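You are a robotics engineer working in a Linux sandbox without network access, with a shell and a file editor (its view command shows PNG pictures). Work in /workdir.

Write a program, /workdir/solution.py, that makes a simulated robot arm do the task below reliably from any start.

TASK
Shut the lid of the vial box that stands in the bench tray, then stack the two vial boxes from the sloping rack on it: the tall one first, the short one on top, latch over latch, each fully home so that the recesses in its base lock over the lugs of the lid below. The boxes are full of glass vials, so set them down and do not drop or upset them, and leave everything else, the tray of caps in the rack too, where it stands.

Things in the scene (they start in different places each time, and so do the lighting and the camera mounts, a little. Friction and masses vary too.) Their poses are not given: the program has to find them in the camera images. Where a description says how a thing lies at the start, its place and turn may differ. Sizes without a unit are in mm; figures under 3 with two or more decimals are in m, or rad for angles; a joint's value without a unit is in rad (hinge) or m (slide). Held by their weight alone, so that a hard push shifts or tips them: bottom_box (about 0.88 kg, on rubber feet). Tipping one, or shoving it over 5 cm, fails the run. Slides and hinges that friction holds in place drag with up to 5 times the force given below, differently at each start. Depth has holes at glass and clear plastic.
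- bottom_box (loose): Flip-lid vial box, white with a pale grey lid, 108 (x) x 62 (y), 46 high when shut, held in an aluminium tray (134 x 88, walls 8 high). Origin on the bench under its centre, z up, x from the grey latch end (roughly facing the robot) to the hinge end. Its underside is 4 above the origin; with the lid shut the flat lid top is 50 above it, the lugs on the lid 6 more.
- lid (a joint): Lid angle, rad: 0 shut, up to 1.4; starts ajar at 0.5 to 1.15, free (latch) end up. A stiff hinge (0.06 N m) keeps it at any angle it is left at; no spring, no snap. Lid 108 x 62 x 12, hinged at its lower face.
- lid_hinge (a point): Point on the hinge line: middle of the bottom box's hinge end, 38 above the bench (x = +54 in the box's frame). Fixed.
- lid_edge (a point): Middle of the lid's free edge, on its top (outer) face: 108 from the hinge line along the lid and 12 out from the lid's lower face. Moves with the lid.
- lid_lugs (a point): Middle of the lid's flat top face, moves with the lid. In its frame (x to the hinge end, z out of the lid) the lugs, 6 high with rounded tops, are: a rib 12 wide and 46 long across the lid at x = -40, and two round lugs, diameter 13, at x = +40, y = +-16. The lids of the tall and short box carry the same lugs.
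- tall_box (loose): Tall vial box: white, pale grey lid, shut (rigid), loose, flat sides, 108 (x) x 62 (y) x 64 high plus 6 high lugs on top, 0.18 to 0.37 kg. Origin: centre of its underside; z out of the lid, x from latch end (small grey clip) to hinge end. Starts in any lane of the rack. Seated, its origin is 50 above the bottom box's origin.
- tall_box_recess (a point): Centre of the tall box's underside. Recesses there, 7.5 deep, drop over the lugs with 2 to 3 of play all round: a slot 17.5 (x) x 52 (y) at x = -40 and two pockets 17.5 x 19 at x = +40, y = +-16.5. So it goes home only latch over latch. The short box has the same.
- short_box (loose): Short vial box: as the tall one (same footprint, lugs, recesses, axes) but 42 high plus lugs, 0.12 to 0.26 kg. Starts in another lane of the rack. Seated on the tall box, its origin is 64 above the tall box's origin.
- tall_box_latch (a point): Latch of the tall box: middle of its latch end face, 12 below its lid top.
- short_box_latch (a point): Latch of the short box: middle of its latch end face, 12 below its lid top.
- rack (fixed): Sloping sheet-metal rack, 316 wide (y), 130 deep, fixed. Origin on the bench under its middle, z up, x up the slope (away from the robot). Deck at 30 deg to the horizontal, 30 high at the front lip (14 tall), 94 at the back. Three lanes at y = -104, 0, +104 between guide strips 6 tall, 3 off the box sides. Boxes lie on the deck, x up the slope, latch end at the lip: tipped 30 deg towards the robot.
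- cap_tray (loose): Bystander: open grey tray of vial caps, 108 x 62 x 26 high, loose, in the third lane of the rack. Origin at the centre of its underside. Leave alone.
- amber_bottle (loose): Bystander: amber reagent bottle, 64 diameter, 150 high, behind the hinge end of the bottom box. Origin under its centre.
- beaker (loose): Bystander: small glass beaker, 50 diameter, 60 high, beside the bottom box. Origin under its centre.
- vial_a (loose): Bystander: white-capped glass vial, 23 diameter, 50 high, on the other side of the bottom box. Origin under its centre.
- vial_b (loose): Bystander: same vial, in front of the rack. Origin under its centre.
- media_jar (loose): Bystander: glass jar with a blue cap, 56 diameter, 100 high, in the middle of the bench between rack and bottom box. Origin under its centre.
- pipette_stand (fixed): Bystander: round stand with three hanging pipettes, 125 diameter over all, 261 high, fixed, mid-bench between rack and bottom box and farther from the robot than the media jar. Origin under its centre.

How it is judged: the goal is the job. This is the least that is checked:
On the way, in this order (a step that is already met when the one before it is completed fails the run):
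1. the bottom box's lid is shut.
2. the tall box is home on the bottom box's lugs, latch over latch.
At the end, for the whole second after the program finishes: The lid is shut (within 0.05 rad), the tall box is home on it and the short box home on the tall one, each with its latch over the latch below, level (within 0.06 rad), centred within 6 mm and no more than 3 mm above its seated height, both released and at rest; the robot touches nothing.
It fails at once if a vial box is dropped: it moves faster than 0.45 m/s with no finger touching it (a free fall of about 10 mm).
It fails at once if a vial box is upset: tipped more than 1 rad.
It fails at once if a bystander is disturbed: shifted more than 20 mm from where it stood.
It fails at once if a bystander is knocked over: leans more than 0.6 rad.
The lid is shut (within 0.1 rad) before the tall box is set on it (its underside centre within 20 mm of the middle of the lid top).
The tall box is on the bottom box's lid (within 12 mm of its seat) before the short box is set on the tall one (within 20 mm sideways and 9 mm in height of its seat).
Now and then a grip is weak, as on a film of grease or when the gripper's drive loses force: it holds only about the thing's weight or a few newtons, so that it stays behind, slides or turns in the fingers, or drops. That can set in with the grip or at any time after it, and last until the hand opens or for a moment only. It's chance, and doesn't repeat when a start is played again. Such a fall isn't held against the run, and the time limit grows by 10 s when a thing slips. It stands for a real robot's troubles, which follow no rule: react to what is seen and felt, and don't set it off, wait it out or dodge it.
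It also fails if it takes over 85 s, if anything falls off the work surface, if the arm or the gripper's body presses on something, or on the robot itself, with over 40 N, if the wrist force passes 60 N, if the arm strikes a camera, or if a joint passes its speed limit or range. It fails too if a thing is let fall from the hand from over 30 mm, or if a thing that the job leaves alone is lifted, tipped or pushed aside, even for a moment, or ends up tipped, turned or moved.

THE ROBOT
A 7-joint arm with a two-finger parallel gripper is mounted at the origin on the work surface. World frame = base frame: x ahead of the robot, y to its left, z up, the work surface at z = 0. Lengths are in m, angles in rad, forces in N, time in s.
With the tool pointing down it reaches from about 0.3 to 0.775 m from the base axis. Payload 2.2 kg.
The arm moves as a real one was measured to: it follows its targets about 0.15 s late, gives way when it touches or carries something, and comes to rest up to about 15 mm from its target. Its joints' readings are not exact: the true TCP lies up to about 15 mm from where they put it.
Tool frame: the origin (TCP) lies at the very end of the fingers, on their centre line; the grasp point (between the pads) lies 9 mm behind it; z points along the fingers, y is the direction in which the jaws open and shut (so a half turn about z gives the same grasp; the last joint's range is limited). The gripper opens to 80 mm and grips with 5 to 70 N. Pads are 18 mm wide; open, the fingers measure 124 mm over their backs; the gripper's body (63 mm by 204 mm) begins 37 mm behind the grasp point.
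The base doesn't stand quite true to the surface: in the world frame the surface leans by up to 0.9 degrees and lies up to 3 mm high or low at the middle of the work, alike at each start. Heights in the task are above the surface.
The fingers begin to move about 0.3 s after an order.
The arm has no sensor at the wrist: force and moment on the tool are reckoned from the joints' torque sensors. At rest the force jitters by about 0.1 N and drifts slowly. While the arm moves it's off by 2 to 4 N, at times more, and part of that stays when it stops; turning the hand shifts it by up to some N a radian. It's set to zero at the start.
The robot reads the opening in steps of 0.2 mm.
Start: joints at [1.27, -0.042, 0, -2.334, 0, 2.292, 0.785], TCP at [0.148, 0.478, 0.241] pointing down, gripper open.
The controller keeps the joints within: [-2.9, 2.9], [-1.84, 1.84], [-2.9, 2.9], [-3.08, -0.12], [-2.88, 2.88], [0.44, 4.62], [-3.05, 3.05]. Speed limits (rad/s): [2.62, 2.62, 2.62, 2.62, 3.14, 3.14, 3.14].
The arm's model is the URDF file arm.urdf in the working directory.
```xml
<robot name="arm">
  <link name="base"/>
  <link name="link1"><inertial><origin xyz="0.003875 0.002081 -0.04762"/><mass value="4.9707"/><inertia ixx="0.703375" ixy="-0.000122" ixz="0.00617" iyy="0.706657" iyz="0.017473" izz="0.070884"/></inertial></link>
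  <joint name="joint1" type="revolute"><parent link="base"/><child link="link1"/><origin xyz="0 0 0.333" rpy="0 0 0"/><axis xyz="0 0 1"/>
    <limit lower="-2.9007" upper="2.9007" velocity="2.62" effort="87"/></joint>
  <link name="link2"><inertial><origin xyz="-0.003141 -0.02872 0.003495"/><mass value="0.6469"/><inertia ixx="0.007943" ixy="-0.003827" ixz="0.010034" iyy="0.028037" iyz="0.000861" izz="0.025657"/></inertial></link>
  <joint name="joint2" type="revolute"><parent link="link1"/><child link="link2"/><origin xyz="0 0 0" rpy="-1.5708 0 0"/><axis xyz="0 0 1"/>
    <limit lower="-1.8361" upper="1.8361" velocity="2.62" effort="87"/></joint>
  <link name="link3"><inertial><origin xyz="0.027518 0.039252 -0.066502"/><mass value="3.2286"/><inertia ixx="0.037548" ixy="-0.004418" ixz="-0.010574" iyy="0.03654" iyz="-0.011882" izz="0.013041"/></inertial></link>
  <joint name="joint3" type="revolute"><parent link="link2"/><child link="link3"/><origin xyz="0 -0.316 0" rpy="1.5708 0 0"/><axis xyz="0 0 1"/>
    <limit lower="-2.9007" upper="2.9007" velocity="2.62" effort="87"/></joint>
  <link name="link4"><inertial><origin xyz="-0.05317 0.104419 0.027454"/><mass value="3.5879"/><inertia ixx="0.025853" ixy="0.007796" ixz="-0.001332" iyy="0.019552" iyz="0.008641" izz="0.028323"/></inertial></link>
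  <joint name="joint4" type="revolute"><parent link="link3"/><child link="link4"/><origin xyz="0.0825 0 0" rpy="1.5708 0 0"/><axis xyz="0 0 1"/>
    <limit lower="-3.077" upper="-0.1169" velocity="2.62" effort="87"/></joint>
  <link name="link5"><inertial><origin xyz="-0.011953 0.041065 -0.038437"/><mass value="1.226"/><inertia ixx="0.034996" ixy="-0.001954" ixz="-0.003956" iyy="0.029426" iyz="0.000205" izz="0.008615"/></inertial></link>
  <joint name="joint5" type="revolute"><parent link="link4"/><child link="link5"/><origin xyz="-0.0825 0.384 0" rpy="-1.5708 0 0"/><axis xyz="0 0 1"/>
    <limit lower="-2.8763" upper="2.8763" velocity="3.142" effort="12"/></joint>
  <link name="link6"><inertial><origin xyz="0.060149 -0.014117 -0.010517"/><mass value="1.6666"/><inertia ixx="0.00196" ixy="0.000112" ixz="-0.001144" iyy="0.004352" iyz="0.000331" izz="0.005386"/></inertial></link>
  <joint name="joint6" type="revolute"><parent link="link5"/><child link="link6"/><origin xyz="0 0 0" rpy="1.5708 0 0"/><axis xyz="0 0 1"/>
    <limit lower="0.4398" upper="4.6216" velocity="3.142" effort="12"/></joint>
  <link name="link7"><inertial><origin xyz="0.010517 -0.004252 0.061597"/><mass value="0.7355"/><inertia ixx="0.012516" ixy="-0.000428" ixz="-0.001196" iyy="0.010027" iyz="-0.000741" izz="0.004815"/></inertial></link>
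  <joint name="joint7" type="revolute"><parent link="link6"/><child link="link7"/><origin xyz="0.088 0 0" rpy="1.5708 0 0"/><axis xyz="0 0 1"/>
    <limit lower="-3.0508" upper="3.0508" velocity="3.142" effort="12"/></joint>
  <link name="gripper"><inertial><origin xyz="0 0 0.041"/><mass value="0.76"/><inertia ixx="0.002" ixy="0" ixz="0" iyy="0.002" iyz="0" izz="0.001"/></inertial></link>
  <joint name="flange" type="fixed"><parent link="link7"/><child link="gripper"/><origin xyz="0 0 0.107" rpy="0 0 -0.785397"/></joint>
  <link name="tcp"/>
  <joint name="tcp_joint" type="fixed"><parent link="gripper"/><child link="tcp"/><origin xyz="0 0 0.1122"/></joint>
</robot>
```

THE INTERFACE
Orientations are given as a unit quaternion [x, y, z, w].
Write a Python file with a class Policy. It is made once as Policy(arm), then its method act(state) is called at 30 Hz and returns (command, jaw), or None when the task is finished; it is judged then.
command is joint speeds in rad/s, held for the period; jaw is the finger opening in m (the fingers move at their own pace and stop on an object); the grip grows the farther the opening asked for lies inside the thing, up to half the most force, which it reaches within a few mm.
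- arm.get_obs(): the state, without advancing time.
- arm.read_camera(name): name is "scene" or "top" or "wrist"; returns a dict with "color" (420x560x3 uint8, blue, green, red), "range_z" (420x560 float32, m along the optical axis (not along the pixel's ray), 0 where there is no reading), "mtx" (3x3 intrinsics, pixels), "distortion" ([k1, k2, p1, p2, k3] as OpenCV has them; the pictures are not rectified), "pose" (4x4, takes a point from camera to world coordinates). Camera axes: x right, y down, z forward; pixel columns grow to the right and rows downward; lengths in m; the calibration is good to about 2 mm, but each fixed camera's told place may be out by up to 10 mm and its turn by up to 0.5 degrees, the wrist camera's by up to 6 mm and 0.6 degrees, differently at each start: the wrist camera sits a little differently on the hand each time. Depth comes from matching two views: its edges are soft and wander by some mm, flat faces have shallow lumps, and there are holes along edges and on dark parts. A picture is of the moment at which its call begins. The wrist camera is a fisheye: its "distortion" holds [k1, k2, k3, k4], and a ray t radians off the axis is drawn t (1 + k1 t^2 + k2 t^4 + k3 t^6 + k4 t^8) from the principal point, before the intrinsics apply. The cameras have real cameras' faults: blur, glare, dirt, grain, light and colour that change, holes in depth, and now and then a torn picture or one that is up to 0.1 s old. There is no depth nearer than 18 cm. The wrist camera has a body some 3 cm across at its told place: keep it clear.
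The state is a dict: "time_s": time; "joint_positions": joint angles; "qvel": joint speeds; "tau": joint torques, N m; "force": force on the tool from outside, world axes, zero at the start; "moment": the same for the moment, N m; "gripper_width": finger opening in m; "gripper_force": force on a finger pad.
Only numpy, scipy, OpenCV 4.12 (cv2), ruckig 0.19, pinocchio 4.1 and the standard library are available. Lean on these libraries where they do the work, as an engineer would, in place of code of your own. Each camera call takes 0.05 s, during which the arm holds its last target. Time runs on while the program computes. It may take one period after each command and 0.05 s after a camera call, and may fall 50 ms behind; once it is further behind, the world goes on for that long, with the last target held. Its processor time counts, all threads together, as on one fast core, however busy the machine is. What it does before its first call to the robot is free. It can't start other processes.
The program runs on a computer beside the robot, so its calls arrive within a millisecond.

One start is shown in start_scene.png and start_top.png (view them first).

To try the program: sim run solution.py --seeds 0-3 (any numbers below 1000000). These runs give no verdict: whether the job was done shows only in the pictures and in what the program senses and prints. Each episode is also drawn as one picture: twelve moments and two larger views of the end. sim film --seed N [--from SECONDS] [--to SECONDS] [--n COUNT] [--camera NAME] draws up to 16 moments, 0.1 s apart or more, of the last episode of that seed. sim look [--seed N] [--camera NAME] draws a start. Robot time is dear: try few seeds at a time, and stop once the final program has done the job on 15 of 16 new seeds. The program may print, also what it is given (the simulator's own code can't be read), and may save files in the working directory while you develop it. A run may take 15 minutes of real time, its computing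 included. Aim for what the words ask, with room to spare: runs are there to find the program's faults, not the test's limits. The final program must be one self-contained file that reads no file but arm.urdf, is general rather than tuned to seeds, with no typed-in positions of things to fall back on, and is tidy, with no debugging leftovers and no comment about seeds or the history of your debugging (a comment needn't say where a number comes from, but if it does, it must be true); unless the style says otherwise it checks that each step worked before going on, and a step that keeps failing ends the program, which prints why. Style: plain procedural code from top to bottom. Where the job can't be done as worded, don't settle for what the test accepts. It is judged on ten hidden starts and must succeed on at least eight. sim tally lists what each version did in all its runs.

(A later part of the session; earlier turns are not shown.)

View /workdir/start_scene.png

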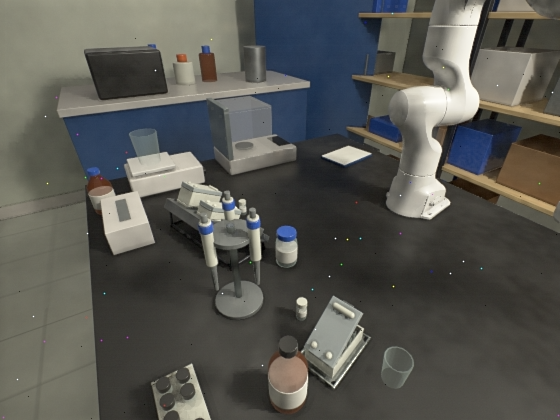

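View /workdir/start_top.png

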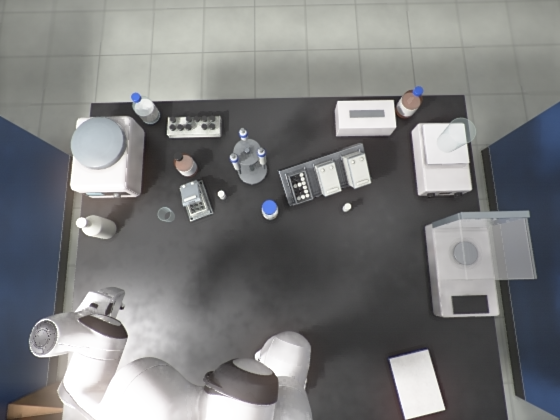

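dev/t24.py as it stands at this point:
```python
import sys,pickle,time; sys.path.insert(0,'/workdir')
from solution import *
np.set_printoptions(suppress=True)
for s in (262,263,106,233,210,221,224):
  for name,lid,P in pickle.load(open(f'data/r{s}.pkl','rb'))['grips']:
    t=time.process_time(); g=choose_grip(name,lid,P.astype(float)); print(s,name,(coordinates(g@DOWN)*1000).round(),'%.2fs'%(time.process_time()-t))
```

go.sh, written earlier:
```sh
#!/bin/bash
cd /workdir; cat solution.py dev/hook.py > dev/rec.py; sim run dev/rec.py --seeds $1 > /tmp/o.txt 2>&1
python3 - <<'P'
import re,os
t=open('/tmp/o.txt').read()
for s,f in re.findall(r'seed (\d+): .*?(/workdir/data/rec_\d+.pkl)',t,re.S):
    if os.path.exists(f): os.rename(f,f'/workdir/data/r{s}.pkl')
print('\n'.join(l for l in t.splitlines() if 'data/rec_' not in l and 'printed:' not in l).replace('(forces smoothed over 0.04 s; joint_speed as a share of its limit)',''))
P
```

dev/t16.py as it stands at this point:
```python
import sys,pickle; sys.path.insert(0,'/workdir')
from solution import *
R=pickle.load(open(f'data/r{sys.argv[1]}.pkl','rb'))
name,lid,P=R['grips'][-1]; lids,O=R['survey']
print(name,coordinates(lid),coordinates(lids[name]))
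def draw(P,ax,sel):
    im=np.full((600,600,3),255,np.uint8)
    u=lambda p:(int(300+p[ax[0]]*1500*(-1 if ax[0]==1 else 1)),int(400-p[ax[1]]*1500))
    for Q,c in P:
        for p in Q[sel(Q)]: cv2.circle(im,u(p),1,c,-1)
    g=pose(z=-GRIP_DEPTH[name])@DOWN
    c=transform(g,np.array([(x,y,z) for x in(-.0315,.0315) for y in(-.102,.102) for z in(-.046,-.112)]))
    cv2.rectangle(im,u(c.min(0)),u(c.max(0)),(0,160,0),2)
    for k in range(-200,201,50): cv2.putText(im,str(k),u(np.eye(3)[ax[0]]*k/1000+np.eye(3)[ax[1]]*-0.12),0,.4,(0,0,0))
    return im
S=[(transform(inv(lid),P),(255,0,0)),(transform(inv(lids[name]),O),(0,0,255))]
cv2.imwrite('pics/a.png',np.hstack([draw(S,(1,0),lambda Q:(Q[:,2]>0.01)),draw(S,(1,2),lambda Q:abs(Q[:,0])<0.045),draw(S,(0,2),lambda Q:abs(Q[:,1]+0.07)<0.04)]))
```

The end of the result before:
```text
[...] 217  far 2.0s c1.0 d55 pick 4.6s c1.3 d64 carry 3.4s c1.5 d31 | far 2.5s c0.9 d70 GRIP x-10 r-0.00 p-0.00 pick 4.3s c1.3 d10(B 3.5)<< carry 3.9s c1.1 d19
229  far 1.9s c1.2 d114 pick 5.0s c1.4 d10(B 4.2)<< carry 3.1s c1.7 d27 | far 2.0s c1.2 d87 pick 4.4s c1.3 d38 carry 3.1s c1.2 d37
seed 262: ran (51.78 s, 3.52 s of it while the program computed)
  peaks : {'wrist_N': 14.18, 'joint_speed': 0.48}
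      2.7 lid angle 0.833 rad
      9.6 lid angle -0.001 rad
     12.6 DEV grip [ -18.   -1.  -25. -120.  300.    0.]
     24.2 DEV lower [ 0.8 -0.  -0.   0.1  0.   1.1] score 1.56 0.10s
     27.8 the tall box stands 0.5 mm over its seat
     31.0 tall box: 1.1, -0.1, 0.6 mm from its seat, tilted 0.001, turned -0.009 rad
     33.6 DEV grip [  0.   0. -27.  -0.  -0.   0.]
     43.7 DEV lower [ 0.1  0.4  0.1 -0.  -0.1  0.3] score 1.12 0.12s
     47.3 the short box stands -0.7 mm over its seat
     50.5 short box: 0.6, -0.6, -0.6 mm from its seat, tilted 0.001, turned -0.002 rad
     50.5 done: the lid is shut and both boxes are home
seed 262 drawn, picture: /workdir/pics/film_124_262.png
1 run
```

```bash
cd /workdir && sim film --seed 262 --from 24 --to 29 --n 4 --camera scene; awk 'length>120{print "long: "FNR}' solution.py; sed -n '100,156p;415,490p;700,880p' solution.py
```

```text
picture: /workdir/pics/part_4_262.png
long: 855
    return pin.computeFrameJacobian(MODEL, DATA, q, TCP, pin.LOCAL_WORLD_ALIGNED)


def inverse(hand, near):
    """Joint angles for a hand pose.

    The spare freedom keeps joint 5 near zero and leans the elbow instead, because the wrist is all
    but singular when the hand is tipped to the rack's slope. The shoulder can give that lean in two
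    ways; the one closer to the angles in near is taken.
    """
    bearing = np.arctan2(hand[1, 3], hand[0, 3])
    twist = np.pi / 4 + bearing - coordinates(hand @ DOWN)[5]
    q = rest = np.array([bearing, 0.4, 0, -2.4, 0, 2.9, np.clip(twist, -2.5, 2.5)])
    posture = np.diag(np.array([0, 0, 1, 0, 10, 0, 0]) + 0.001)
    for _ in range(80):
        jac = jacobian(q)
        step = solve(1e5 * jac.T @ jac + posture + 0.5 * np.eye(7),
                     1e5 * jac.T @ difference(hand, forward(q)) - posture @ (q - rest))
        q = np.clip(q + step / max(1, 4 * np.abs(step).max()), Q_LOW, Q_HIGH)
        if np.abs(step).max() < 1e-4:
            break
    if norm(difference(hand, forward(q))) > 0.02:
        raise Failure("a pose is out of the arm's reach")
    half_turn = np.copysign(np.pi, q[2])
    twin = np.r_[q[0] + half_turn, -q[1], q[2] - half_turn, q[3:]]
    if np.abs(twin[:3]).max() > 2.5:
        return q
    return min(q, twin, key=lambda angles: norm((angles - near)[:3] * (1, 2, 1)))


def joint_path(start, hands):
    """Smooth joint angles from start along a row of hand poses.

    On the way they meet each pose's place, but its turn only as far as that comes easily: near the base
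    the elbow has to swing round a singularity of the shoulder. Solved as a whole, by Gauss-Newton steps.
    """
    count = len(hands)
    path = np.linspace(start, inverse(hands[-1], start), count)
    slope, bend = (np.diff(np.eye(count), order, axis=0) * count ** order for order in (1, 2))
    stiffness = np.kron(0.01 * slope.T @ slope + 0.00015 * bend.T @ bend, np.eye(7))[7:-7]
    for turn in range(25):
        weights, damping = min(0.05 * 2 ** turn, 1) * np.array([300, 300, 300, 5, 5, 5]), 0.2 * 1.3 ** turn * np.eye(7)
        jacs = [weights[:, None] * jacobian(q) for q in path[1:-1]]
        errors = np.array([difference(hand, forward(q)) for hand, q in zip(hands[1:-1], path[1:-1])])
        pull = np.einsum("nij,ni->nj", jacs, weights * errors).ravel() - stiffness @ path.ravel()
        step = solve(block_diag(*[jac.T @ jac + damping for jac in jacs]) + stiffness[:, 7:-7], pull)
        path[1:-1] = np.clip(path[1:-1] + step.reshape(-1, 7) / max(1, 4 * np.abs(step).max()), Q_LOW, Q_HIGH)
        if np.abs(errors[:, :3]).max() < 0.001 and np.abs(step).max() < 0.005:
            break
    if np.abs(errors[:, :3]).max() > 0.008:
        raise Failure("the arm cannot follow a path")
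    return path


# ---------------------------------------------------------------- depth

def point_cloud(picture):
        picture = dict(robot.arm.read_camera("wrist"), fields={})
        told = inv(hand) @ picture["pose"]
        tool, score = fit_edges(picture, FINGER_EDGES, inv(told), (0.004,) * 3 + (0.005,) * 3, (5, 2.5, 1.2, 0.8))
        if score > 1.3:
            robot.mount, robot.mount_error = inv(tool), inv(tool @ told)
            return
    raise Failure("the wrist camera does not show the fingers")


def wrist_picture(robot):
    picture = robot.arm.read_camera("wrist")
    return dict(picture, pose=picture["pose"] @ robot.mount_error, fields={})


def refine_lid(pictures, name, guess):
    """A lid's pose from its edges in the best of some close-ups, or the guess if none shows it well."""
    fits = [(guess, 0.8)]
    for picture in pictures:
        for blurs in ((3, 1.6, 0.8), (1.6, 0.8)):  # a coarse start reaches farther but merges the rim with the tray
            lid, score = fit_edges(picture, EDGES[name], inv(picture["pose"]) @ guess,
                                   (0.005, 0.004, 0.0025, 0.006, 0.003, 0.012), blurs)
            fits.append((picture["pose"] @ lid, score))
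    return max(fits, key=lambda fit: fit[1])[0]


def find_lid(robot, guess, reach=(0.05, 0.05, 0.04), max_tilt=0.4, others=()):
    """From a far view: the lid nearest a guess that is none of the others (or None), and the depth points."""
    for _ in range(3):
        points = point_cloud(wrist_picture(robot))
        for lid in lid_candidates(points, guess, reach, max_tilt):
            if all(norm((lid - other)[:3, 3]) > 0.03 for other in others):
                return lid, points
    return None, points


def holding(robot, force=0.2):
    """Whether a box is between the fingers, gripped with at least some force."""
    state = robot.arm.get_obs()
    return state["gripper_width"] > 2 * HALF_WIDTH - 0.005 and state["gripper_force"] > force


def find_held_lid(robot, name, expected):
    """The held box's lid in the tool frame: near where expected, unless a slipped pose fits clearly better."""
    def fit(guess, spread, count):
        lid = inv(robot.mount) @ guess
        return fit_edges(picture, held_edges(HEIGHT[name], lid), lid, spread, (4, 2, 1.1), count)

    lean = abs(coordinates(DOWN @ expected)[3])  # a leaning grip may pull the box into line with the pads
    fits = [(inv(robot.mount) @ expected, 0.8)]
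    for _ in range(2):
        picture = wrist_picture(robot)
        fits.append(fit(expected, (0.004, 0.0007 + 0.012 * lean, 0.003, 0.006 + 0.6 * lean, 0.012, 0.005), 400))
        if fits[-1][1] > 1.2:
            return robot.mount @ fits[-1][0]
    for turn in np.arange(-0.6, 0.49, 0.12):
        for drop in (0.002, 0.014):
            slipped = pose(z=-0.009, pitch=turn) @ pose(z=0.009) @ expected @ pose(z=-drop)
            lid, score = fit(slipped, (0.005, 0.0007, 0.005, 0.006, 0.04, 0.005), 150)
            if score > 1.0 and inv(lid)[2, 3] > 0.015:  # seen edge-on, a lid would fit any straight line
                fits.append((lid, score - 0.08))
    return robot.mount @ max(fits, key=lambda fit: fit[1])[0]


def find_lower_lid(robot, name, expected):
    """A lid's pose from the hinge end that shows past the held box, or as expected if it is not seen well."""
    edges = EDGES[name][EDGES[name][:, 0] > 0.025]
    for reach in (1, 2, 3):
        picture = wrist_picture(robot)
        lid, score = fit_edges(picture, edges, inv(picture["pose"]) @ expected,
                               (0.004 * reach, 0.004 * reach, 0.0003, 0.001, 0.001, 0.015 * reach))
        if score > 1.1:
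            return picture["pose"] @ lid
    return expected


# ---------------------------------------------------------------- motion
    yield from settle(robot)
    lid, points = find_lid(robot, guess)
    for _ in range(TRIES):
        if lid is None:
            raise Failure("the wrist camera does not find the bottom box's lid")
        base, angle = hinge_state(lid, points)
        print(f"lid angle {angle:.3f} rad")
        if angle < 0.03:
            return lid
        robot.jaw = SHUT
        swing = [push_pose(base, a) for a in np.linspace(angle + 0.2, 0.08, 8)]
        yield from move_freely(robot, [pose(z=0.05) @ swing[0], swing[0]], 0.2)
        yield from move(robot, swing[1:], 0.06, max_force=12)
        yield from press(robot, push_pose(base, -0.2))
        yield from stiffen(robot)
        lid, points = yield from inspect(robot, "bottom", open_lid(base, 0))
    raise Failure("the lid does not shut")


def choose_grip(name, lid, points):
    """Hand pose in the lid's frame: square over the middle if the gripper's wide body has room there.

    Otherwise the hand moves towards the latch end, leans to one side or stands more upright, as little as will do.
    """
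    heights = transform(inv(bench_frame(points, lid[:2, 3], 0.3)), points)[:, 2]
    points = transform(inv(lid), points)
    around = ((np.abs(points[:, :2]) > (HALF_LENGTH + 0.01, HALF_WIDTH + 0.01)).any(1)
              & (norm(points, axis=1) < 0.25) & (heights > 0.02))
    # Tall things count as columns: their tops are too near the camera to have depth, and the hand rises past them.
    columns = [points[around & (heights > 0.125)] + rise * lid[2, :3] for rise in (-0.03, 0.03, 0.06, 0.09)]
    points = np.vstack([points[around]] + columns)

    def room(grip):
        """Clearance of the body and the wrist on their way in, up to what is enough; stray points don't count."""
        local = transform(inv(grip), points[::2])
        distances = np.minimum(*(norm(np.maximum(np.abs(local + (0, 0, back)) - size, 0), axis=1)
                                 for back, size in ((0.111, (0.032, 0.102, 0.065)), (0.22, (0.07, 0.07, 0.1)))))
        return min(np.sort(distances)[5], 0.01) if len(distances) > 5 else 0.01

    options = []
    for lean in (0, 0.12, -0.12, 0.24, -0.24):
        for shift, pitch in ((0, 0), (-0.01, 0), (-0.02, 0), (-0.03, 0), (-0.015, 0.3)):
            grip = pose(shift, 0, 0.009 - GRIP_DEPTH[name] + 0.02 * max(abs(lean), pitch), lean, pitch)
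            grip = grip @ pose(z=-0.009) @ DOWN
            clearance = room(grip)
            if clearance == 0.01 and not options:
                return grip
            if clearance > 0:
                options.append((clearance - 0.06 * abs(shift) - 0.01 * (abs(lean) + pitch), grip))
    if not options:
        raise Failure(f"there is no room for the gripper at the {name} box")
    return max(options, key=lambda option: option[0])[1]


def pick(robot, name, lid, points):
    """Grip a box seen from the far view and lift it clear; returns its lid in the tool frame, or None."""
    offset = choose_grip(name, lid, points)
    lean = coordinates(offset @ DOWN)[3]
    if abs(lean) > 0.01:
        yield from move_freely(robot, [far_view(lid @ pose(y=-SIDESTEP * lean))], 0.25)
    yield from move_freely(robot, [lid @ offset @ pose(z=-0.055)], 0.25)
    yield from settle(robot)
    lid = refine_lid([wrist_picture(robot), wrist_picture(robot)], name, lid)
    if not (yield from move(robot, [lid @ offset @ pose(z=-0.04), lid @ offset], 0.08, max_force=12)):
        print("the fingers met something on the way down")
        return None
    yield from settle(robot)
    robot.firm, robot.jaw = False, GRIP
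    yield from wait(robot, 0.8)
    yield from stiffen(robot)
    if not holding(robot, FIRM_GRIP):
        print(f"no firm grip on the {name} box")
        return None
    gripped, before = robot.hand, find_held_lid(robot, name, inv(offset))
    yield from move(robot, [pose(*(0.022 * (lid @ pose(roll=lean))[:3, 2])) @ gripped], 0.08)
    yield from settle(robot)
    if holding(robot):
        held = find_held_lid(robot, name, before)
        slip = difference(held, before)
        if norm(slip[:3]) < 0.004 and norm(slip[3:]) < 0.06 and holding(robot, FIRM_GRIP):
            return held
        yield from press(robot, gripped)
        yield from stiffen(robot)
    print(f"the {name} box slipped as it was lifted")
    return None


def carry(robot, name, held, seat):
    """Bring the held box level over its seat, set back so that the camera sees the lugs below.

    Returns its lid in the tool frame there, or None if it is lost on the way.
    """
    over, approach = seat @ pose(-0.03, 0, 0.04), seat @ pose(-0.06)
    approach[2, 3] = max(CARRY_HEIGHT + HEIGHT[name], over[2, 3])
    underside = grid((-HALF_LENGTH, 0, HALF_LENGTH), (-HALF_WIDTH, HALF_WIDTH), -HEIGHT[name])
    for _ in range(TRIES):
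        lid = robot.hand @ held
        if norm((lid - seat)[:2, 3]) < 0.05:
            yield from move_freely(robot, [pose(z=0.015) @ robot.hand, over @ inv(held)], 0.12)
        else:
            aside = level(lid) @ pose(y=-SIDESTEP * coordinates(robot.hand @ DOWN)[3])
            raised, clear = aside @ pose(-0.012, pitch=coordinates(lid)[4] / 2), aside @ pose(-0.04)
            clear[2, 3] = CARRY_HEIGHT + HEIGHT[name]
            raised[2, 3] = clear[2, 3] - 0.006
            yield from travel(robot, [raised @ inv(held), clear @ inv(held)], [approach @ inv(held), over @ inv(held)],
                              0.28, transform(held, underside))
        yield from settle(robot)
        if not holding(robot):
            print(f"the {name} box slipped out of the hand")
            return None
        held = find_held_lid(robot, name, held)
        offset = difference(robot.hand @ held, over)
        if norm(offset[:3]) < 0.008 and norm(offset[3:]) < 0.06:
            return held
        print(f"the {name} box has moved in the fingers")
    raise Failure(f"the {name} box keeps slipping")


def set_down(robot, name, held, seat):
    """Lower the held box over the lugs and press it; returns its lid in the tool frame and its height over the seat."""
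    def gap():
        return (inv(seat) @ measured_hand(robot) @ held)[2, 3]

    descent = [seat @ pose(-0.004, 0, 0.025) @ inv(held), seat @ pose(z=0.013) @ inv(held)]
    if (yield from move(robot, descent, 0.08, max_force=10)):
        yield from settle(robot, 0.001)
        yield from move(robot, [seat @ pose(z=0.001) @ inv(held)], 0.014, max_force=6)
    yield from press(robot, seat @ pose(z=-0.01) @ inv(held))
    if abs(gap()) > HOME_GAP and holding(robot):
        held = find_held_lid(robot, name, held)
    height = gap()
    yield from stiffen(robot)
    return held, height


def place(robot, lids, name, below, held):
    """Carry the held box to the stack and let go once it is home; returns False if it is lost on the way."""
    for _ in range(TRIES):
        held = yield from carry(robot, name, held, lids[below] @ pose(z=HEIGHT[name]))
        if held is None:
            return False
        lids[below] = find_lower_lid(robot, below, lids[below])
        held, height = yield from set_down(robot, name, held, lids[below] @ pose(z=HEIGHT[name]))
        print(f"the {name} box stands {1000 * height:.1f} mm over its seat")
        if height < HOME_GAP or not holding(robot):
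            yield from open_hand(robot)
            return True
    raise Failure(f"the {name} box keeps catching on the lugs")


def recover(robot, name, others):
    """Open the hand, rise, and find a box again near where the hand stopped; returns its lid."""
    yield from open_hand(robot)
    x, y, _, lean, _, yaw = coordinates(robot.hand @ DOWN)
    spot = pose(x, y, 0.09, yaw=yaw) @ pose(y=-SIDESTEP * lean)
    yield from move_freely(robot, [pose(z=0.025) @ robot.hand @ pose(z=-0.025), spot @ pose(-0.04, 0, 0.205) @ DOWN], 0.3)
    yield from settle(robot)
    lid, _ = find_lid(robot, spot, (0.14, 0.17, 0.085), 0.8, others)
    if lid is None:
        raise Failure(f"the {name} box is lost, or does not lie lid up")
    return lid


def is_home(name, lid, seat):
    x, y, z, roll, pitch, yaw = coordinates(inv(seat) @ lid)
    print(f"{name} box: {1000 * x:.1f}, {1000 * y:.1f}, {1000 * z:.1f} mm from its seat, "
          f"tilted {np.hypot(roll, pitch):.3f}, turned {yaw:.3f} rad")
    return np.hypot(x, y) < 0.006 and abs(z) < HOME_GAP and np.hypot(roll, pitch) < 0.04 and abs(yaw) < 0.1


def stack(robot, lids, name, below):
    """Fetch a box and set it home on the one below, keeping the table of lid poses up to date."""
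    forget_obstacle(robot, lids[name], HEIGHT[name])
    for _ in range(TRIES):
        others = [lid for other, lid in lids.items() if other != name]
        yield from travel(robot, [], [far_view(lids[name])], 0.4)
        yield from settle(robot)
        lid, points = find_lid(robot, lids[name], others=others)
        if lid is None:
            raise Failure(f"the wrist camera does not find the {name} box")
        held = yield from pick(robot, name, lid, points)
```

View /workdir/pics/part_4_262.png

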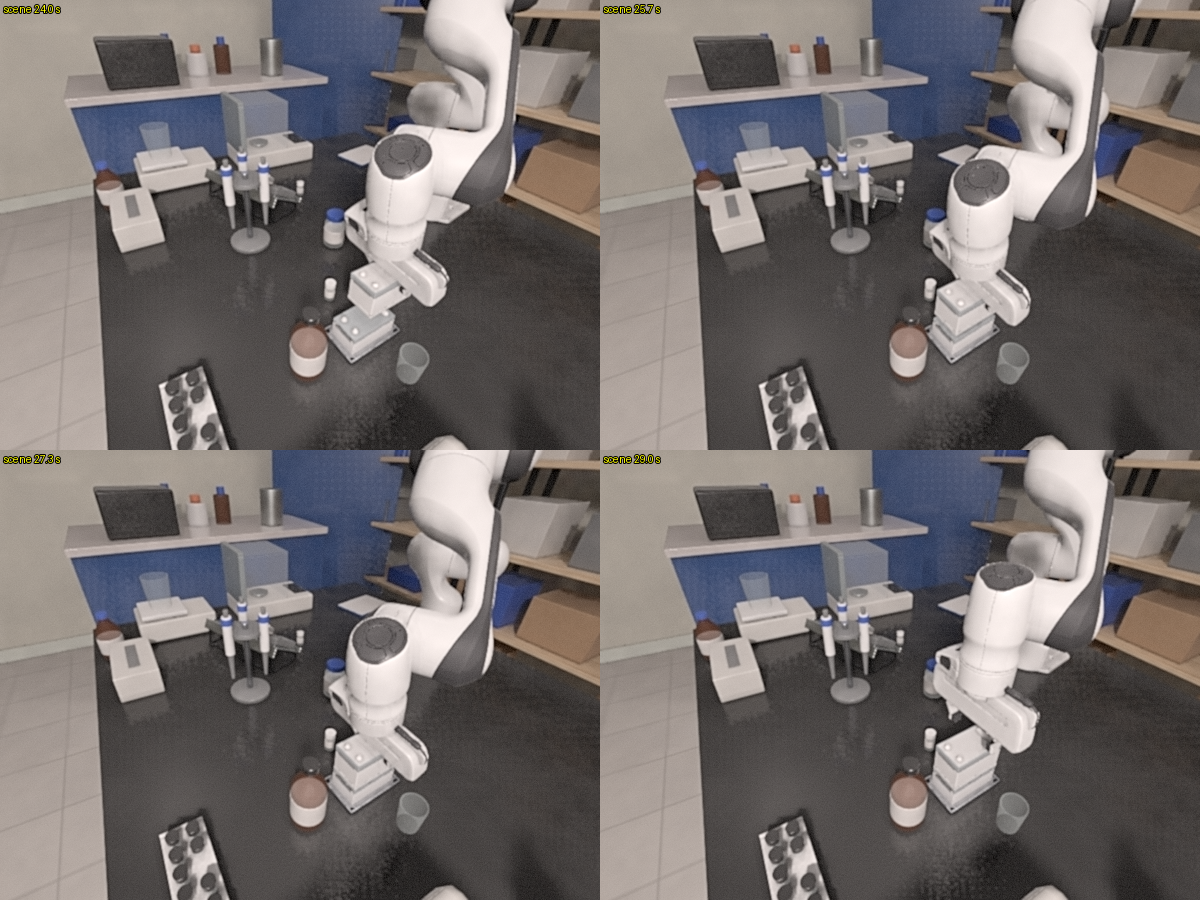

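```bash
cd /workdir && python3 - <<'E'
s=open('solution.py').read()
def rep(a,b):
    global s
    assert s.count(a)==1,a
    s=s.replace(a,b)
rep('''    for turn in range(25):
        weights, damping = min(0.05 * 2 ** turn, 1) * np.array([300, 300, 300, 5, 5, 5]), 0.2 * 1.3 ** turn * np.eye(7)
''','''    for iteration in range(25):
        weights = min(0.05 * 2 ** iteration, 1) * np.array([300, 300, 300, 5, 5, 5])
        damping = 0.2 * 1.3 ** iteration * np.eye(7)
''')
rep('''            clearance = room(grip)
            if clearance == 0.01 and not options:
                return grip
            if clearance > 0:
                options.append((clearance - 0.06 * abs(shift) - 0.01 * (abs(lean) + pitch), grip))
''','''            clearance, awkwardness = room(grip), 0.06 * abs(shift) + 0.01 * (abs(lean) + pitch)
            if clearance > 0:
                options.append((clearance - awkwardness, grip))
''')
rep('''        return min(np.sort(distances)[5], 0.01) if len(distances) > 5 else 0.01
''','''        return np.sort(np.r_[distances, [0.01] * 6])[5]
''')
rep('''"""Clearance of the body and the wrist on their way in, up to what is enough; stray points don't count."""''','''"""Clearance of the body and the wrist on their way in, up to 10 mm; five stray points don't count."""''')
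rep('''    yield from move_freely(robot, [pose(z=0.025) @ robot.hand @ pose(z=-0.025), spot @ pose(-0.04, 0, 0.205) @ DOWN], 0.3)
''','''    withdrawn = pose(z=0.025) @ robot.hand @ pose(z=-0.025)
    yield from move_freely(robot, [withdrawn, spot @ pose(-0.04, 0, 0.205) @ DOWN], 0.3)
''')
open('solution.py','w').write(s)
E
awk 'length>120{print "long: "FNR}' solution.py; OMP_NUM_THREADS=1 python3 dev/t24.py | head -8; md5sum solution.py; sim run solution.py --seeds 110-113 2>&1 | sed 's/ (forces smoothed.*limit)//' | grep -v "printed:\|drawn"
```

```text
262 tall [ -18.   -1.  -25. -120.  300.    0.] 0.14s
262 short [  0.   0. -27.  -0.  -0.   0.] 0.11s
263 tall [  0.   0. -31.  -0.  -0.   0.] 0.09s
263 short [ -20.   -2.  -22. -240.   -0.    0.] 0.07s
106 tall [  0.   0. -31.  -0.  -0.   0.] 0.07s
106 short [  0.   2. -22. 240.  -0.   0.] 0.07s
233 tall [  0.   0. -31.  -0.  -0.   0.] 0.07s
233 short [-30.   0. -27.  -0.  -0.   0.] 0.05s
c52f7f062a1dc62125a2240a2ee1d9e5  solution.py
seed 110: ran (50.03 s, 1.57 s of it while the program computed)
  peaks: {'wrist_N': 16.0, 'joint_speed': 0.47}
    lid angle 0.967 rad
    lid angle -0.001 rad
    the tall box stands 0.6 mm over its seat
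    tall box: 1.4, -1.1, 0.7 mm from its seat, tilted 0.003, turned -0.002 rad
    the short box stands -0.7 mm over its seat
    short box: 0.3, -0.4, -0.4 mm from its seat, tilted 0.002, turned -0.002 rad
    done: the lid is shut and both boxes are home
seed 111: ran (49.57 s, 1.82 s of it while the program computed)
  peaks: {'wrist_N': 13.14, 'joint_speed': 0.47}
    lid angle 0.624 rad
    lid angle -0.003 rad
    the tall box stands 0.1 mm over its seat
    tall box: 0.1, -2.0, 0.3 mm from its seat, tilted 0.004, turned -0.000 rad
    the short box stands -0.1 mm over its seat
    short box: 0.0, -2.0, -0.2 mm from its seat, tilted 0.001, turned -0.001 rad
    done: the lid is shut and both boxes are home
seed 112: ran (49.58 s, 1.82 s of it while the program computed)
  peaks: {'wrist_N': 16.84, 'joint_speed': 0.48}
    lid angle 0.737 rad
    lid angle -0.003 rad
    the tall box stands 0.4 mm over its seat
    tall box: 0.9, -1.8, 0.3 mm from its seat, tilted 0.003, turned -0.002 rad
    the short box stands -0.1 mm over its seat
    short box: 0.6, -1.4, -0.2 mm from its seat, tilted 0.001, turned -0.003 rad
    done: the lid is shut and both boxes are home
seed 113: ran (66.07 s, 1.8 s of it while the program computed)
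  peaks: {'wrist_N': 14.91, 'joint_speed': 0.48}
    lid angle 0.590 rad
    lid angle -0.001 rad
    no firm grip on the tall box
    looking for the tall box
    tall box: -121.7, 379.0, 6.9 mm from its seat, tilted 0.524, turned 0.111 rad
    no firm grip on the tall box
    looking for the tall box
    tall box: -121.8, 379.5, 6.8 mm from its seat, tilted 0.525, turned 0.112 rad
    the tall box stands 0.0 mm over its seat
    tall box: 2.7, -0.8, 0.5 mm from its seat, tilted 0.002, turned -0.003 rad
    the short box stands -0.4 mm over its seat
    short box: 1.8, -1.1, -0.3 mm from its seat, tilted 0.002, turned -0.004 rad
    done: the lid is shut and both boxes are home
4 run
```

```bash
cd /workdir && sim run solution.py --seeds 114-119 2>&1 | sed 's/ (forces smoothed.*limit)//' | grep -v "printed:\|drawn"
```

```text
seed 114: ran (48.12 s, 2.25 s of it while the program computed)
  peaks: {'wrist_N': 13.26, 'joint_speed': 0.49}
    lid angle 0.502 rad
    lid angle -0.002 rad
    the tall box stands -0.2 mm over its seat
    tall box: 1.9, 1.1, 0.3 mm from its seat, tilted 0.002, turned -0.001 rad
    the short box stands -0.5 mm over its seat
    short box: 2.1, 0.2, -0.0 mm from its seat, tilted 0.001, turned 0.000 rad
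    done: the lid is shut and both boxes are home
seed 115: ran (32.63 s, 1.55 s of it while the program computed)
  peaks: {'wrist_N': 14.95, 'joint_speed': 0.47}
    lid angle 0.618 rad
    lid angle -0.002 rad
    the tall box stands 0.6 mm over its seat
    tall box: 1.5, 1.7, 1.1 mm from its seat, tilted 0.002, turned 0.001 rad
    stopped: there is no room for the gripper at the short box
seed 116: ran (51.08 s, 1.92 s of it while the program computed)
  peaks: {'wrist_N': 10.26, 'joint_speed': 0.44}
    lid angle 0.927 rad
    lid angle -0.002 rad
    the tall box stands 0.2 mm over its seat
    tall box: 0.7, -2.1, 0.5 mm from its seat, tilted 0.003, turned -0.001 rad
    the short box stands -0.4 mm over its seat
    short box: -0.2, -1.7, -0.4 mm from its seat, tilted 0.001, turned -0.003 rad
    done: the lid is shut and both boxes are home
seed 117: ran (50.7 s, 1.83 s of it while the program computed)
  peaks: {'wrist_N': 16.47, 'joint_speed': 0.47}
    lid angle 0.545 rad
    lid angle -0.003 rad
    the tall box stands 0.0 mm over its seat
    tall box: 1.0, -2.1, 0.7 mm from its seat, tilted 0.004, turned -0.001 rad
    the short box stands 0.1 mm over its seat
    short box: 0.4, -1.9, -0.3 mm from its seat, tilted 0.001, turned -0.002 rad
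    done: the lid is shut and both boxes are home
seed 118: ran (49.53 s, 1.87 s of it while the program computed)
  peaks: {'wrist_N': 16.27, 'joint_speed': 0.47}
    lid angle 0.803 rad
    lid angle -0.003 rad
    the tall box stands 0.0 mm over its seat
    tall box: 2.0, -0.4, 0.4 mm from its seat, tilted 0.004, turned -0.003 rad
    the short box stands -0.4 mm over its seat
    short box: 0.4, 0.8, -0.1 mm from its seat, tilted 0.001, turned -0.001 rad
    done: the lid is shut and both boxes are home
seed 119: ran (49.17 s, 1.27 s of it while the program computed)
  peaks: {'wrist_N': 16.84, 'joint_speed': 0.48}
    lid angle 0.722 rad
    lid angle -0.002 rad
    the tall box stands 0.2 mm over its seat
    tall box: 2.0, 0.1, 0.6 mm from its seat, tilted 0.002, turned 0.003 rad
    the short box stands -0.4 mm over its seat
    short box: 0.3, -0.8, -0.0 mm from its seat, tilted 0.002, turned -0.002 rad
    done: the lid is shut and both boxes are home
6 run
```

```bash
cd /workdir && dev/go.sh 115; sed -i "s/^S=\[/sg=1\nS=[/; s/abs(Q\[:,1\]+0.07)<0.04/abs(abs(Q[:,1])-0.085)<0.04/" dev/t16.py; python3 dev/t16.py 115; ls pics/*_115.png
```

View /workdir/pics/a.png

```text
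seed 115: ran (32.62 s, 1.51 s of it while the program computed)
  peaks : {'wrist_N': 14.2, 'joint_speed': 0.47}
      2.8 lid angle 0.617 rad
      9.3 lid angle 0.000 rad
     11.6 DEV grip [  0.   0. -31.  -0.  -0.   0.]
     21.9 DEV lower [ 0.8  0.6  0.   0.   0.1 -0.1] score 1.20 0.05s
     25.5 the tall box stands 0.6 mm over its seat
     28.7 tall box: 2.7, 0.9, 0.9 mm from its seat, tilted 0.004, turned -0.000 rad
     31.3 stopped: there is no room for the gripper at the short box
seed 115 drawn, picture: /workdir/pics/film_135_115.png
1 run
short [ 0.46557242 -0.4459457   0.10027068 -0.03785561 -0.52642204  0.22518313] [ 0.45902966 -0.43793362  0.09337307  0.         -0.52359878  0.2       ]
pics/film_134_115.png
pics/film_135_115.png
```

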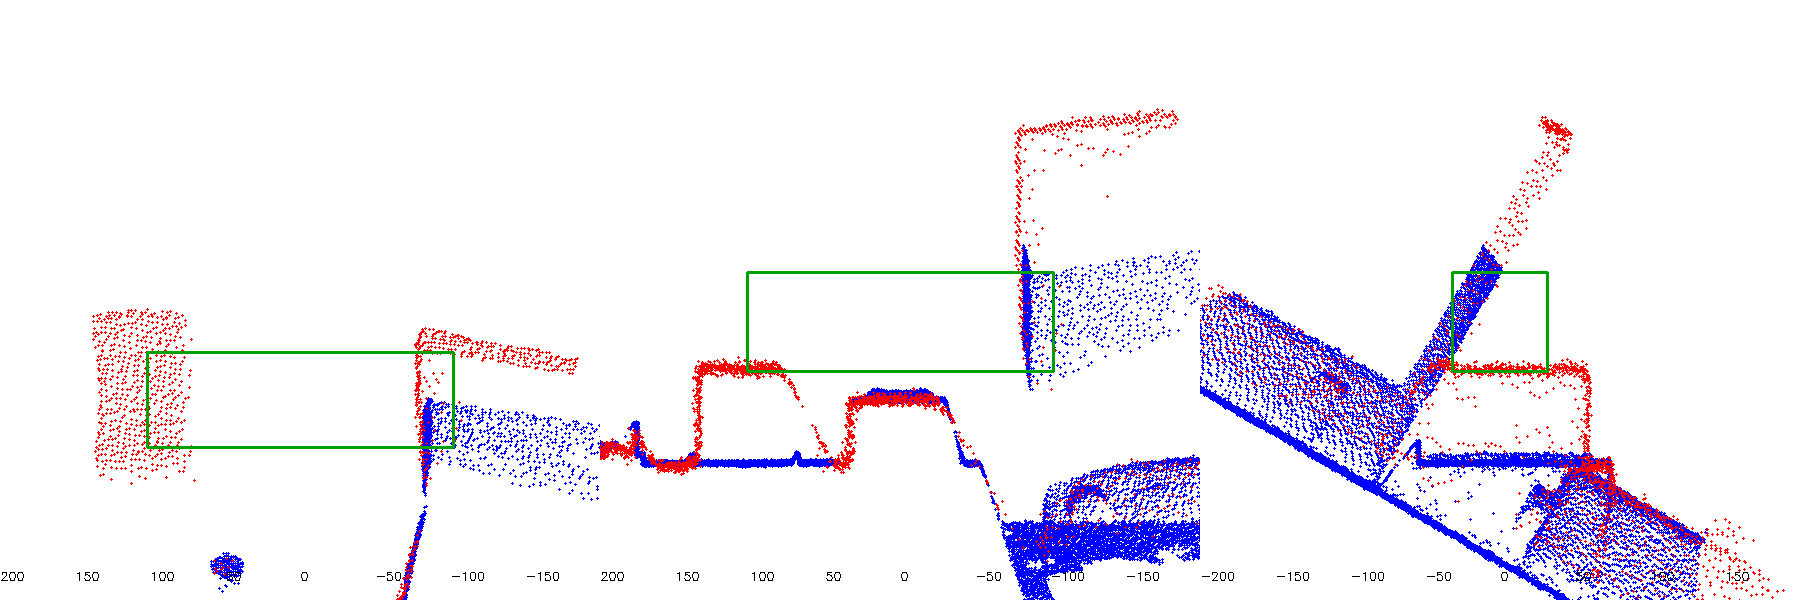

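```bash
cd /workdir && md5sum solution.py; sim run solution.py --seeds 120-125 2>&1 | sed 's/ (forces smoothed.*limit)//' | grep -v "printed:"
```

```text
c52f7f062a1dc62125a2240a2ee1d9e5  solution.py
seed 120: ran (51.44 s, 4.08 s of it while the program computed)
  peaks: {'wrist_N': 15.86, 'joint_speed': 0.42}
    lid angle 0.620 rad
    lid angle -0.002 rad
    the tall box stands 0.5 mm over its seat
    tall box: 0.8, -2.2, 0.7 mm from its seat, tilted 0.004, turned -0.001 rad
    the short box stands -0.3 mm over its seat
    short box: 1.2, -0.8, 0.4 mm from its seat, tilted 0.004, turned 0.005 rad
    done: the lid is shut and both boxes are home
seed 121: ran (52.17 s, 2.03 s of it while the program computed)
  peaks: {'wrist_N': 13.84, 'joint_speed': 0.48}
    lid angle 1.030 rad
    lid angle -0.003 rad
    the tall box stands 0.1 mm over its seat
    tall box: 0.5, -1.6, 0.3 mm from its seat, tilted 0.005, turned -0.002 rad
    the short box stands -0.2 mm over its seat
    short box: 1.4, -2.1, 0.1 mm from its seat, tilted 0.000, turned -0.003 rad
    done: the lid is shut and both boxes are home
seed 122: ran (62.72 s, 3.25 s of it while the program computed)
  peaks: {'wrist_N': 15.21, 'joint_speed': 0.48}
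    lid angle 1.005 rad
    lid angle -0.003 rad
    the tall box slipped as it was lifted
    looking for the tall box
    tall box: -286.6, 403.2, 8.7 mm from its seat, tilted 0.514, turned 0.032 rad
    the tall box stands 0.6 mm over its seat
    tall box: 1.1, -1.0, 0.5 mm from its seat, tilted 0.003, turned -0.002 rad
    the short box stands -0.3 mm over its seat
    short box: 0.0, -1.0, -0.3 mm from its seat, tilted 0.001, turned -0.003 rad
    done: the lid is shut and both boxes are home
seed 123: ran (47.08 s, 1.95 s of it while the program computed)
  peaks: {'wrist_N': 11.91, 'joint_speed': 0.43}
    lid angle 0.547 rad
    lid angle -0.001 rad
    the tall box stands -0.2 mm over its seat
    tall box: 2.5, 0.2, 0.6 mm from its seat, tilted 0.004, turned -0.001 rad
    the short box stands -0.3 mm over its seat
    short box: 1.1, -0.6, -0.4 mm from its seat, tilted 0.001, turned 0.001 rad
    done: the lid is shut and both boxes are home
seed 124: ran (49.28 s, 1.74 s of it while the program computed)
  peaks: {'wrist_N': 8.32, 'joint_speed': 0.47}
    lid angle 0.915 rad
    lid angle 0.000 rad
    the tall box stands 0.7 mm over its seat
    tall box: 3.0, -0.9, 1.1 mm from its seat, tilted 0.001, turned -0.001 rad
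    the short box stands -1.3 mm over its seat
    short box: 1.5, -0.7, -0.5 mm from its seat, tilted 0.001, turned 0.002 rad
    done: the lid is shut and both boxes are home
seed 125: ran (49.81 s, 1.71 s of it while the program computed)
  peaks: {'wrist_N': 17.13, 'joint_speed': 0.48}
    lid angle 0.707 rad
    lid angle -0.003 rad
    the tall box stands 0.5 mm over its seat
    tall box: 0.5, -1.8, 0.7 mm from its seat, tilted 0.003, turned -0.002 rad
    the short box stands -0.3 mm over its seat
    short box: 0.3, -1.8, -0.3 mm from its seat, tilted 0.001, turned -0.005 rad
    done: the lid is shut and both boxes are home
seed 120 drawn, picture: /workdir/pics/film_141_120.png
seed 121 drawn, picture: /workdir/pics/film_141_121.png
seed 122 drawn, picture: /workdir/pics/film_141_122.png
seed 123 drawn, picture: /workdir/pics/film_141_123.png
seed 124 drawn, picture: /workdir/pics/film_141_124.png
seed 125 drawn, picture: /workdir/pics/film_141_125.png
6 run
```

```bash
cd /workdir && sim tally | tail -40 | cut -c1-260; python3 - <<'E'
import cv2,glob,numpy as np,re
ims=[]
for s in range(110,126):
    f=sorted(glob.glob(f'pics/film_*_{s}.png'),key=lambda f:int(f.split('_')[1]))[0]
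    im=cv2.imread(f)[450:675,900:1200][60:225,70:290]; im=cv2.resize(im,None,fx=2,fy=2,interpolation=cv2.INTER_CUBIC); cv2.putText(im,str(s),(5,25),0,.8,(0,255,0),2); ims.append(im)
cv2.imwrite('pics/a.png',np.vstack([np.hstack(ims[k:k+4]) for k in range(0,16,4)]))
E
grep -n "open(\|seed\|pickle\|DEV" solution.py; wc -l solution.py
```

View /workdir/pics/a.png

```text
versions 1-19: 38 runs
version 20, solution.py: 4 runs, on seeds 104-107; peak wrist force 16 N, highest fall 0 mm, largest shift of a thing to be left alone 0 mm
version 21, dev/rec.py: 1 runs, on seeds 106; peak wrist force 12 N, highest fall 0 mm, largest shift of a thing to be left alone 0 mm
version 22, dev/look.py: 40 runs, on seeds 200-239; peak wrist force 0 N, highest fall 0 mm, largest shift of a thing to be left alone 0 mm
version 23, dev/rec.py: 2 runs, on seeds 106,233; peak wrist force 17 N, highest fall 0 mm, largest shift of a thing to be left alone 0 mm
version 24, dev/rec.py: 2 runs, on seeds 210,221; peak wrist force 26 N, highest fall 0 mm, largest shift of a thing to be left alone 0 mm
version 25, dev/rec.py: 3 runs, on seeds 210,221,224; peak wrist force 16 N, highest fall 0 mm, largest shift of a thing to be left alone 0 mm
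version 26, dev/look.py: 30 runs, on seeds 240-269; peak wrist force 0 N, highest fall 0 mm, largest shift of a thing to be left alone 0 mm
version 27, dev/rec.py: 2 runs, on seeds 262-263; peak wrist force 15 N, highest fall 0 mm, largest shift of a thing to be left alone 0 mm
version 28, dev/rec.py: 1 runs, on seeds 262; peak wrist force 42 N, highest fall 0 mm, largest shift of a thing to be left alone 0 mm
version 29, dev/rec.py: 1 runs, on seeds 262; peak wrist force 14 N, highest fall 0 mm, largest shift of a thing to be left alone 0 mm
version 30, solution.py as it stands: 16 runs, on seeds 110-125; peak wrist force 17 N, highest fall 0 mm, largest shift of a thing to be left alone 0 mm
version 31, dev/rec.py: 1 runs, on seeds 115; peak wrist force 14 N, highest fall 0 mm, largest shift of a thing to be left alone 0 mm
913 solution.py
```

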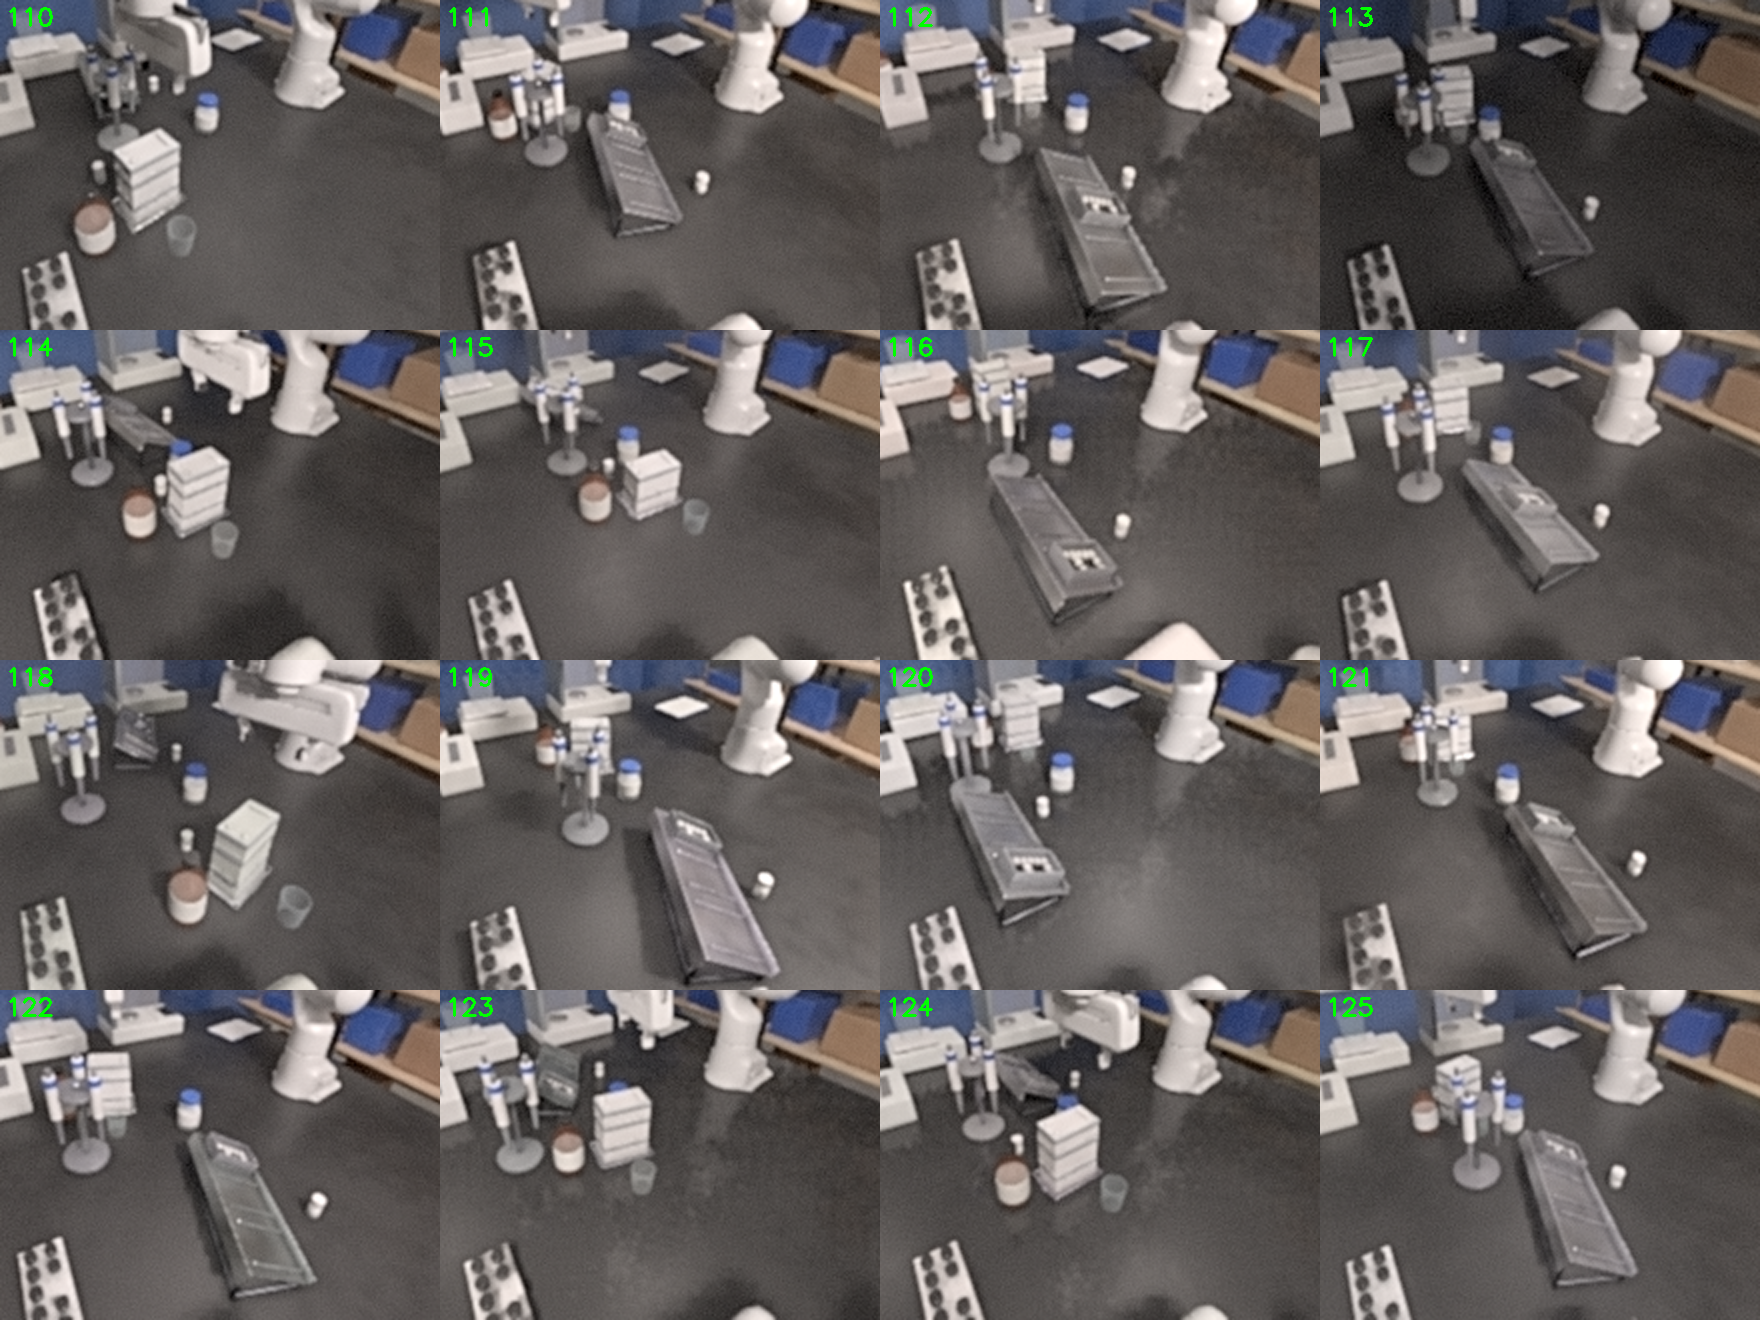

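```bash
cd /workdir && cp $(ls pics/film_*_111.png | head -1) pics/a.png
```

View /workdir/pics/a.png

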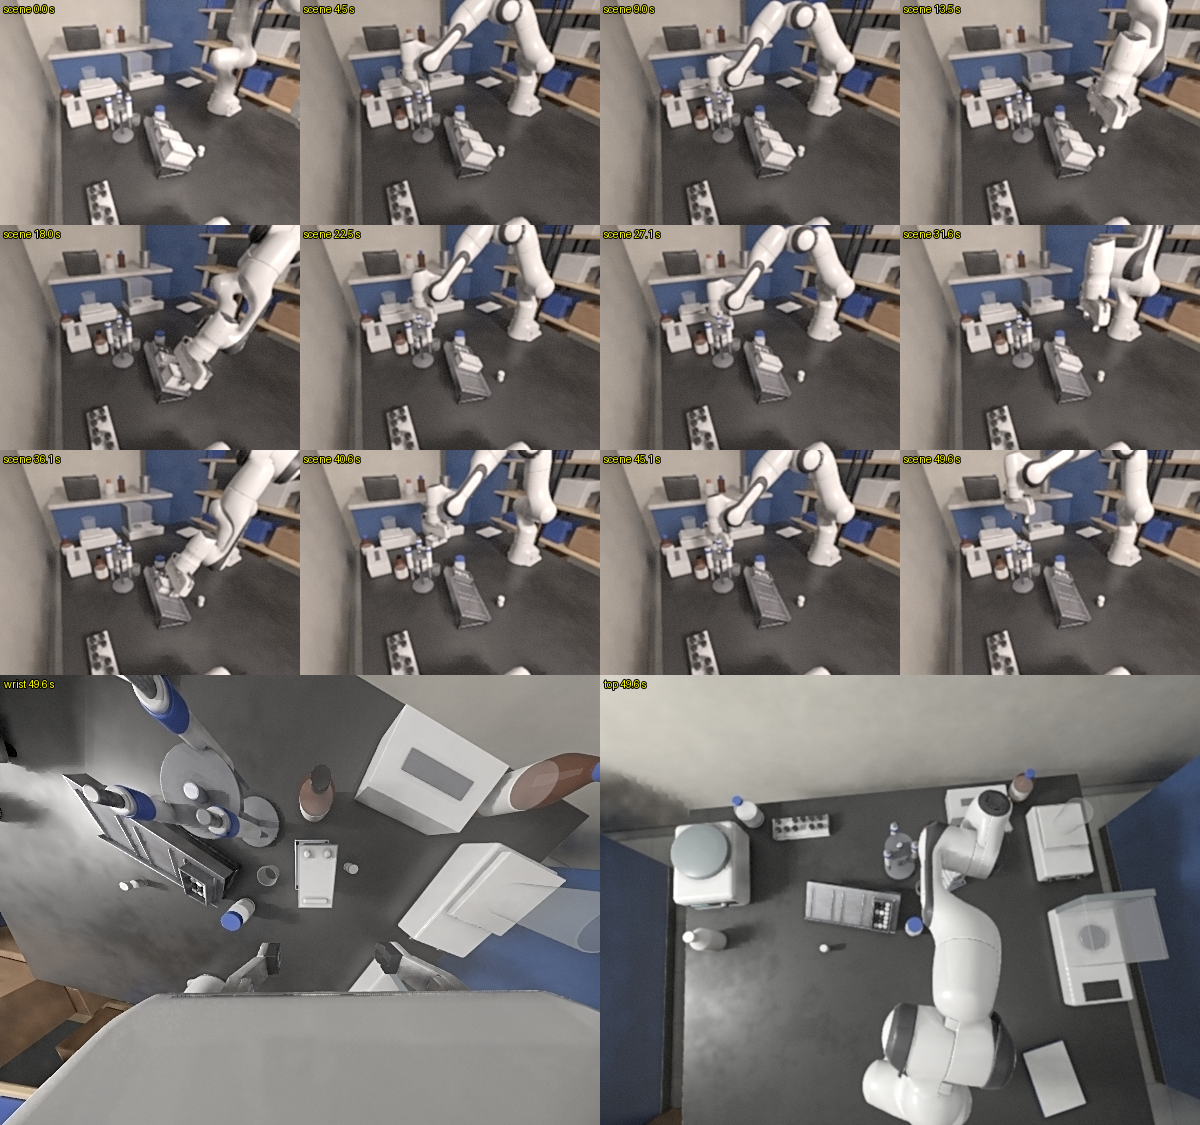

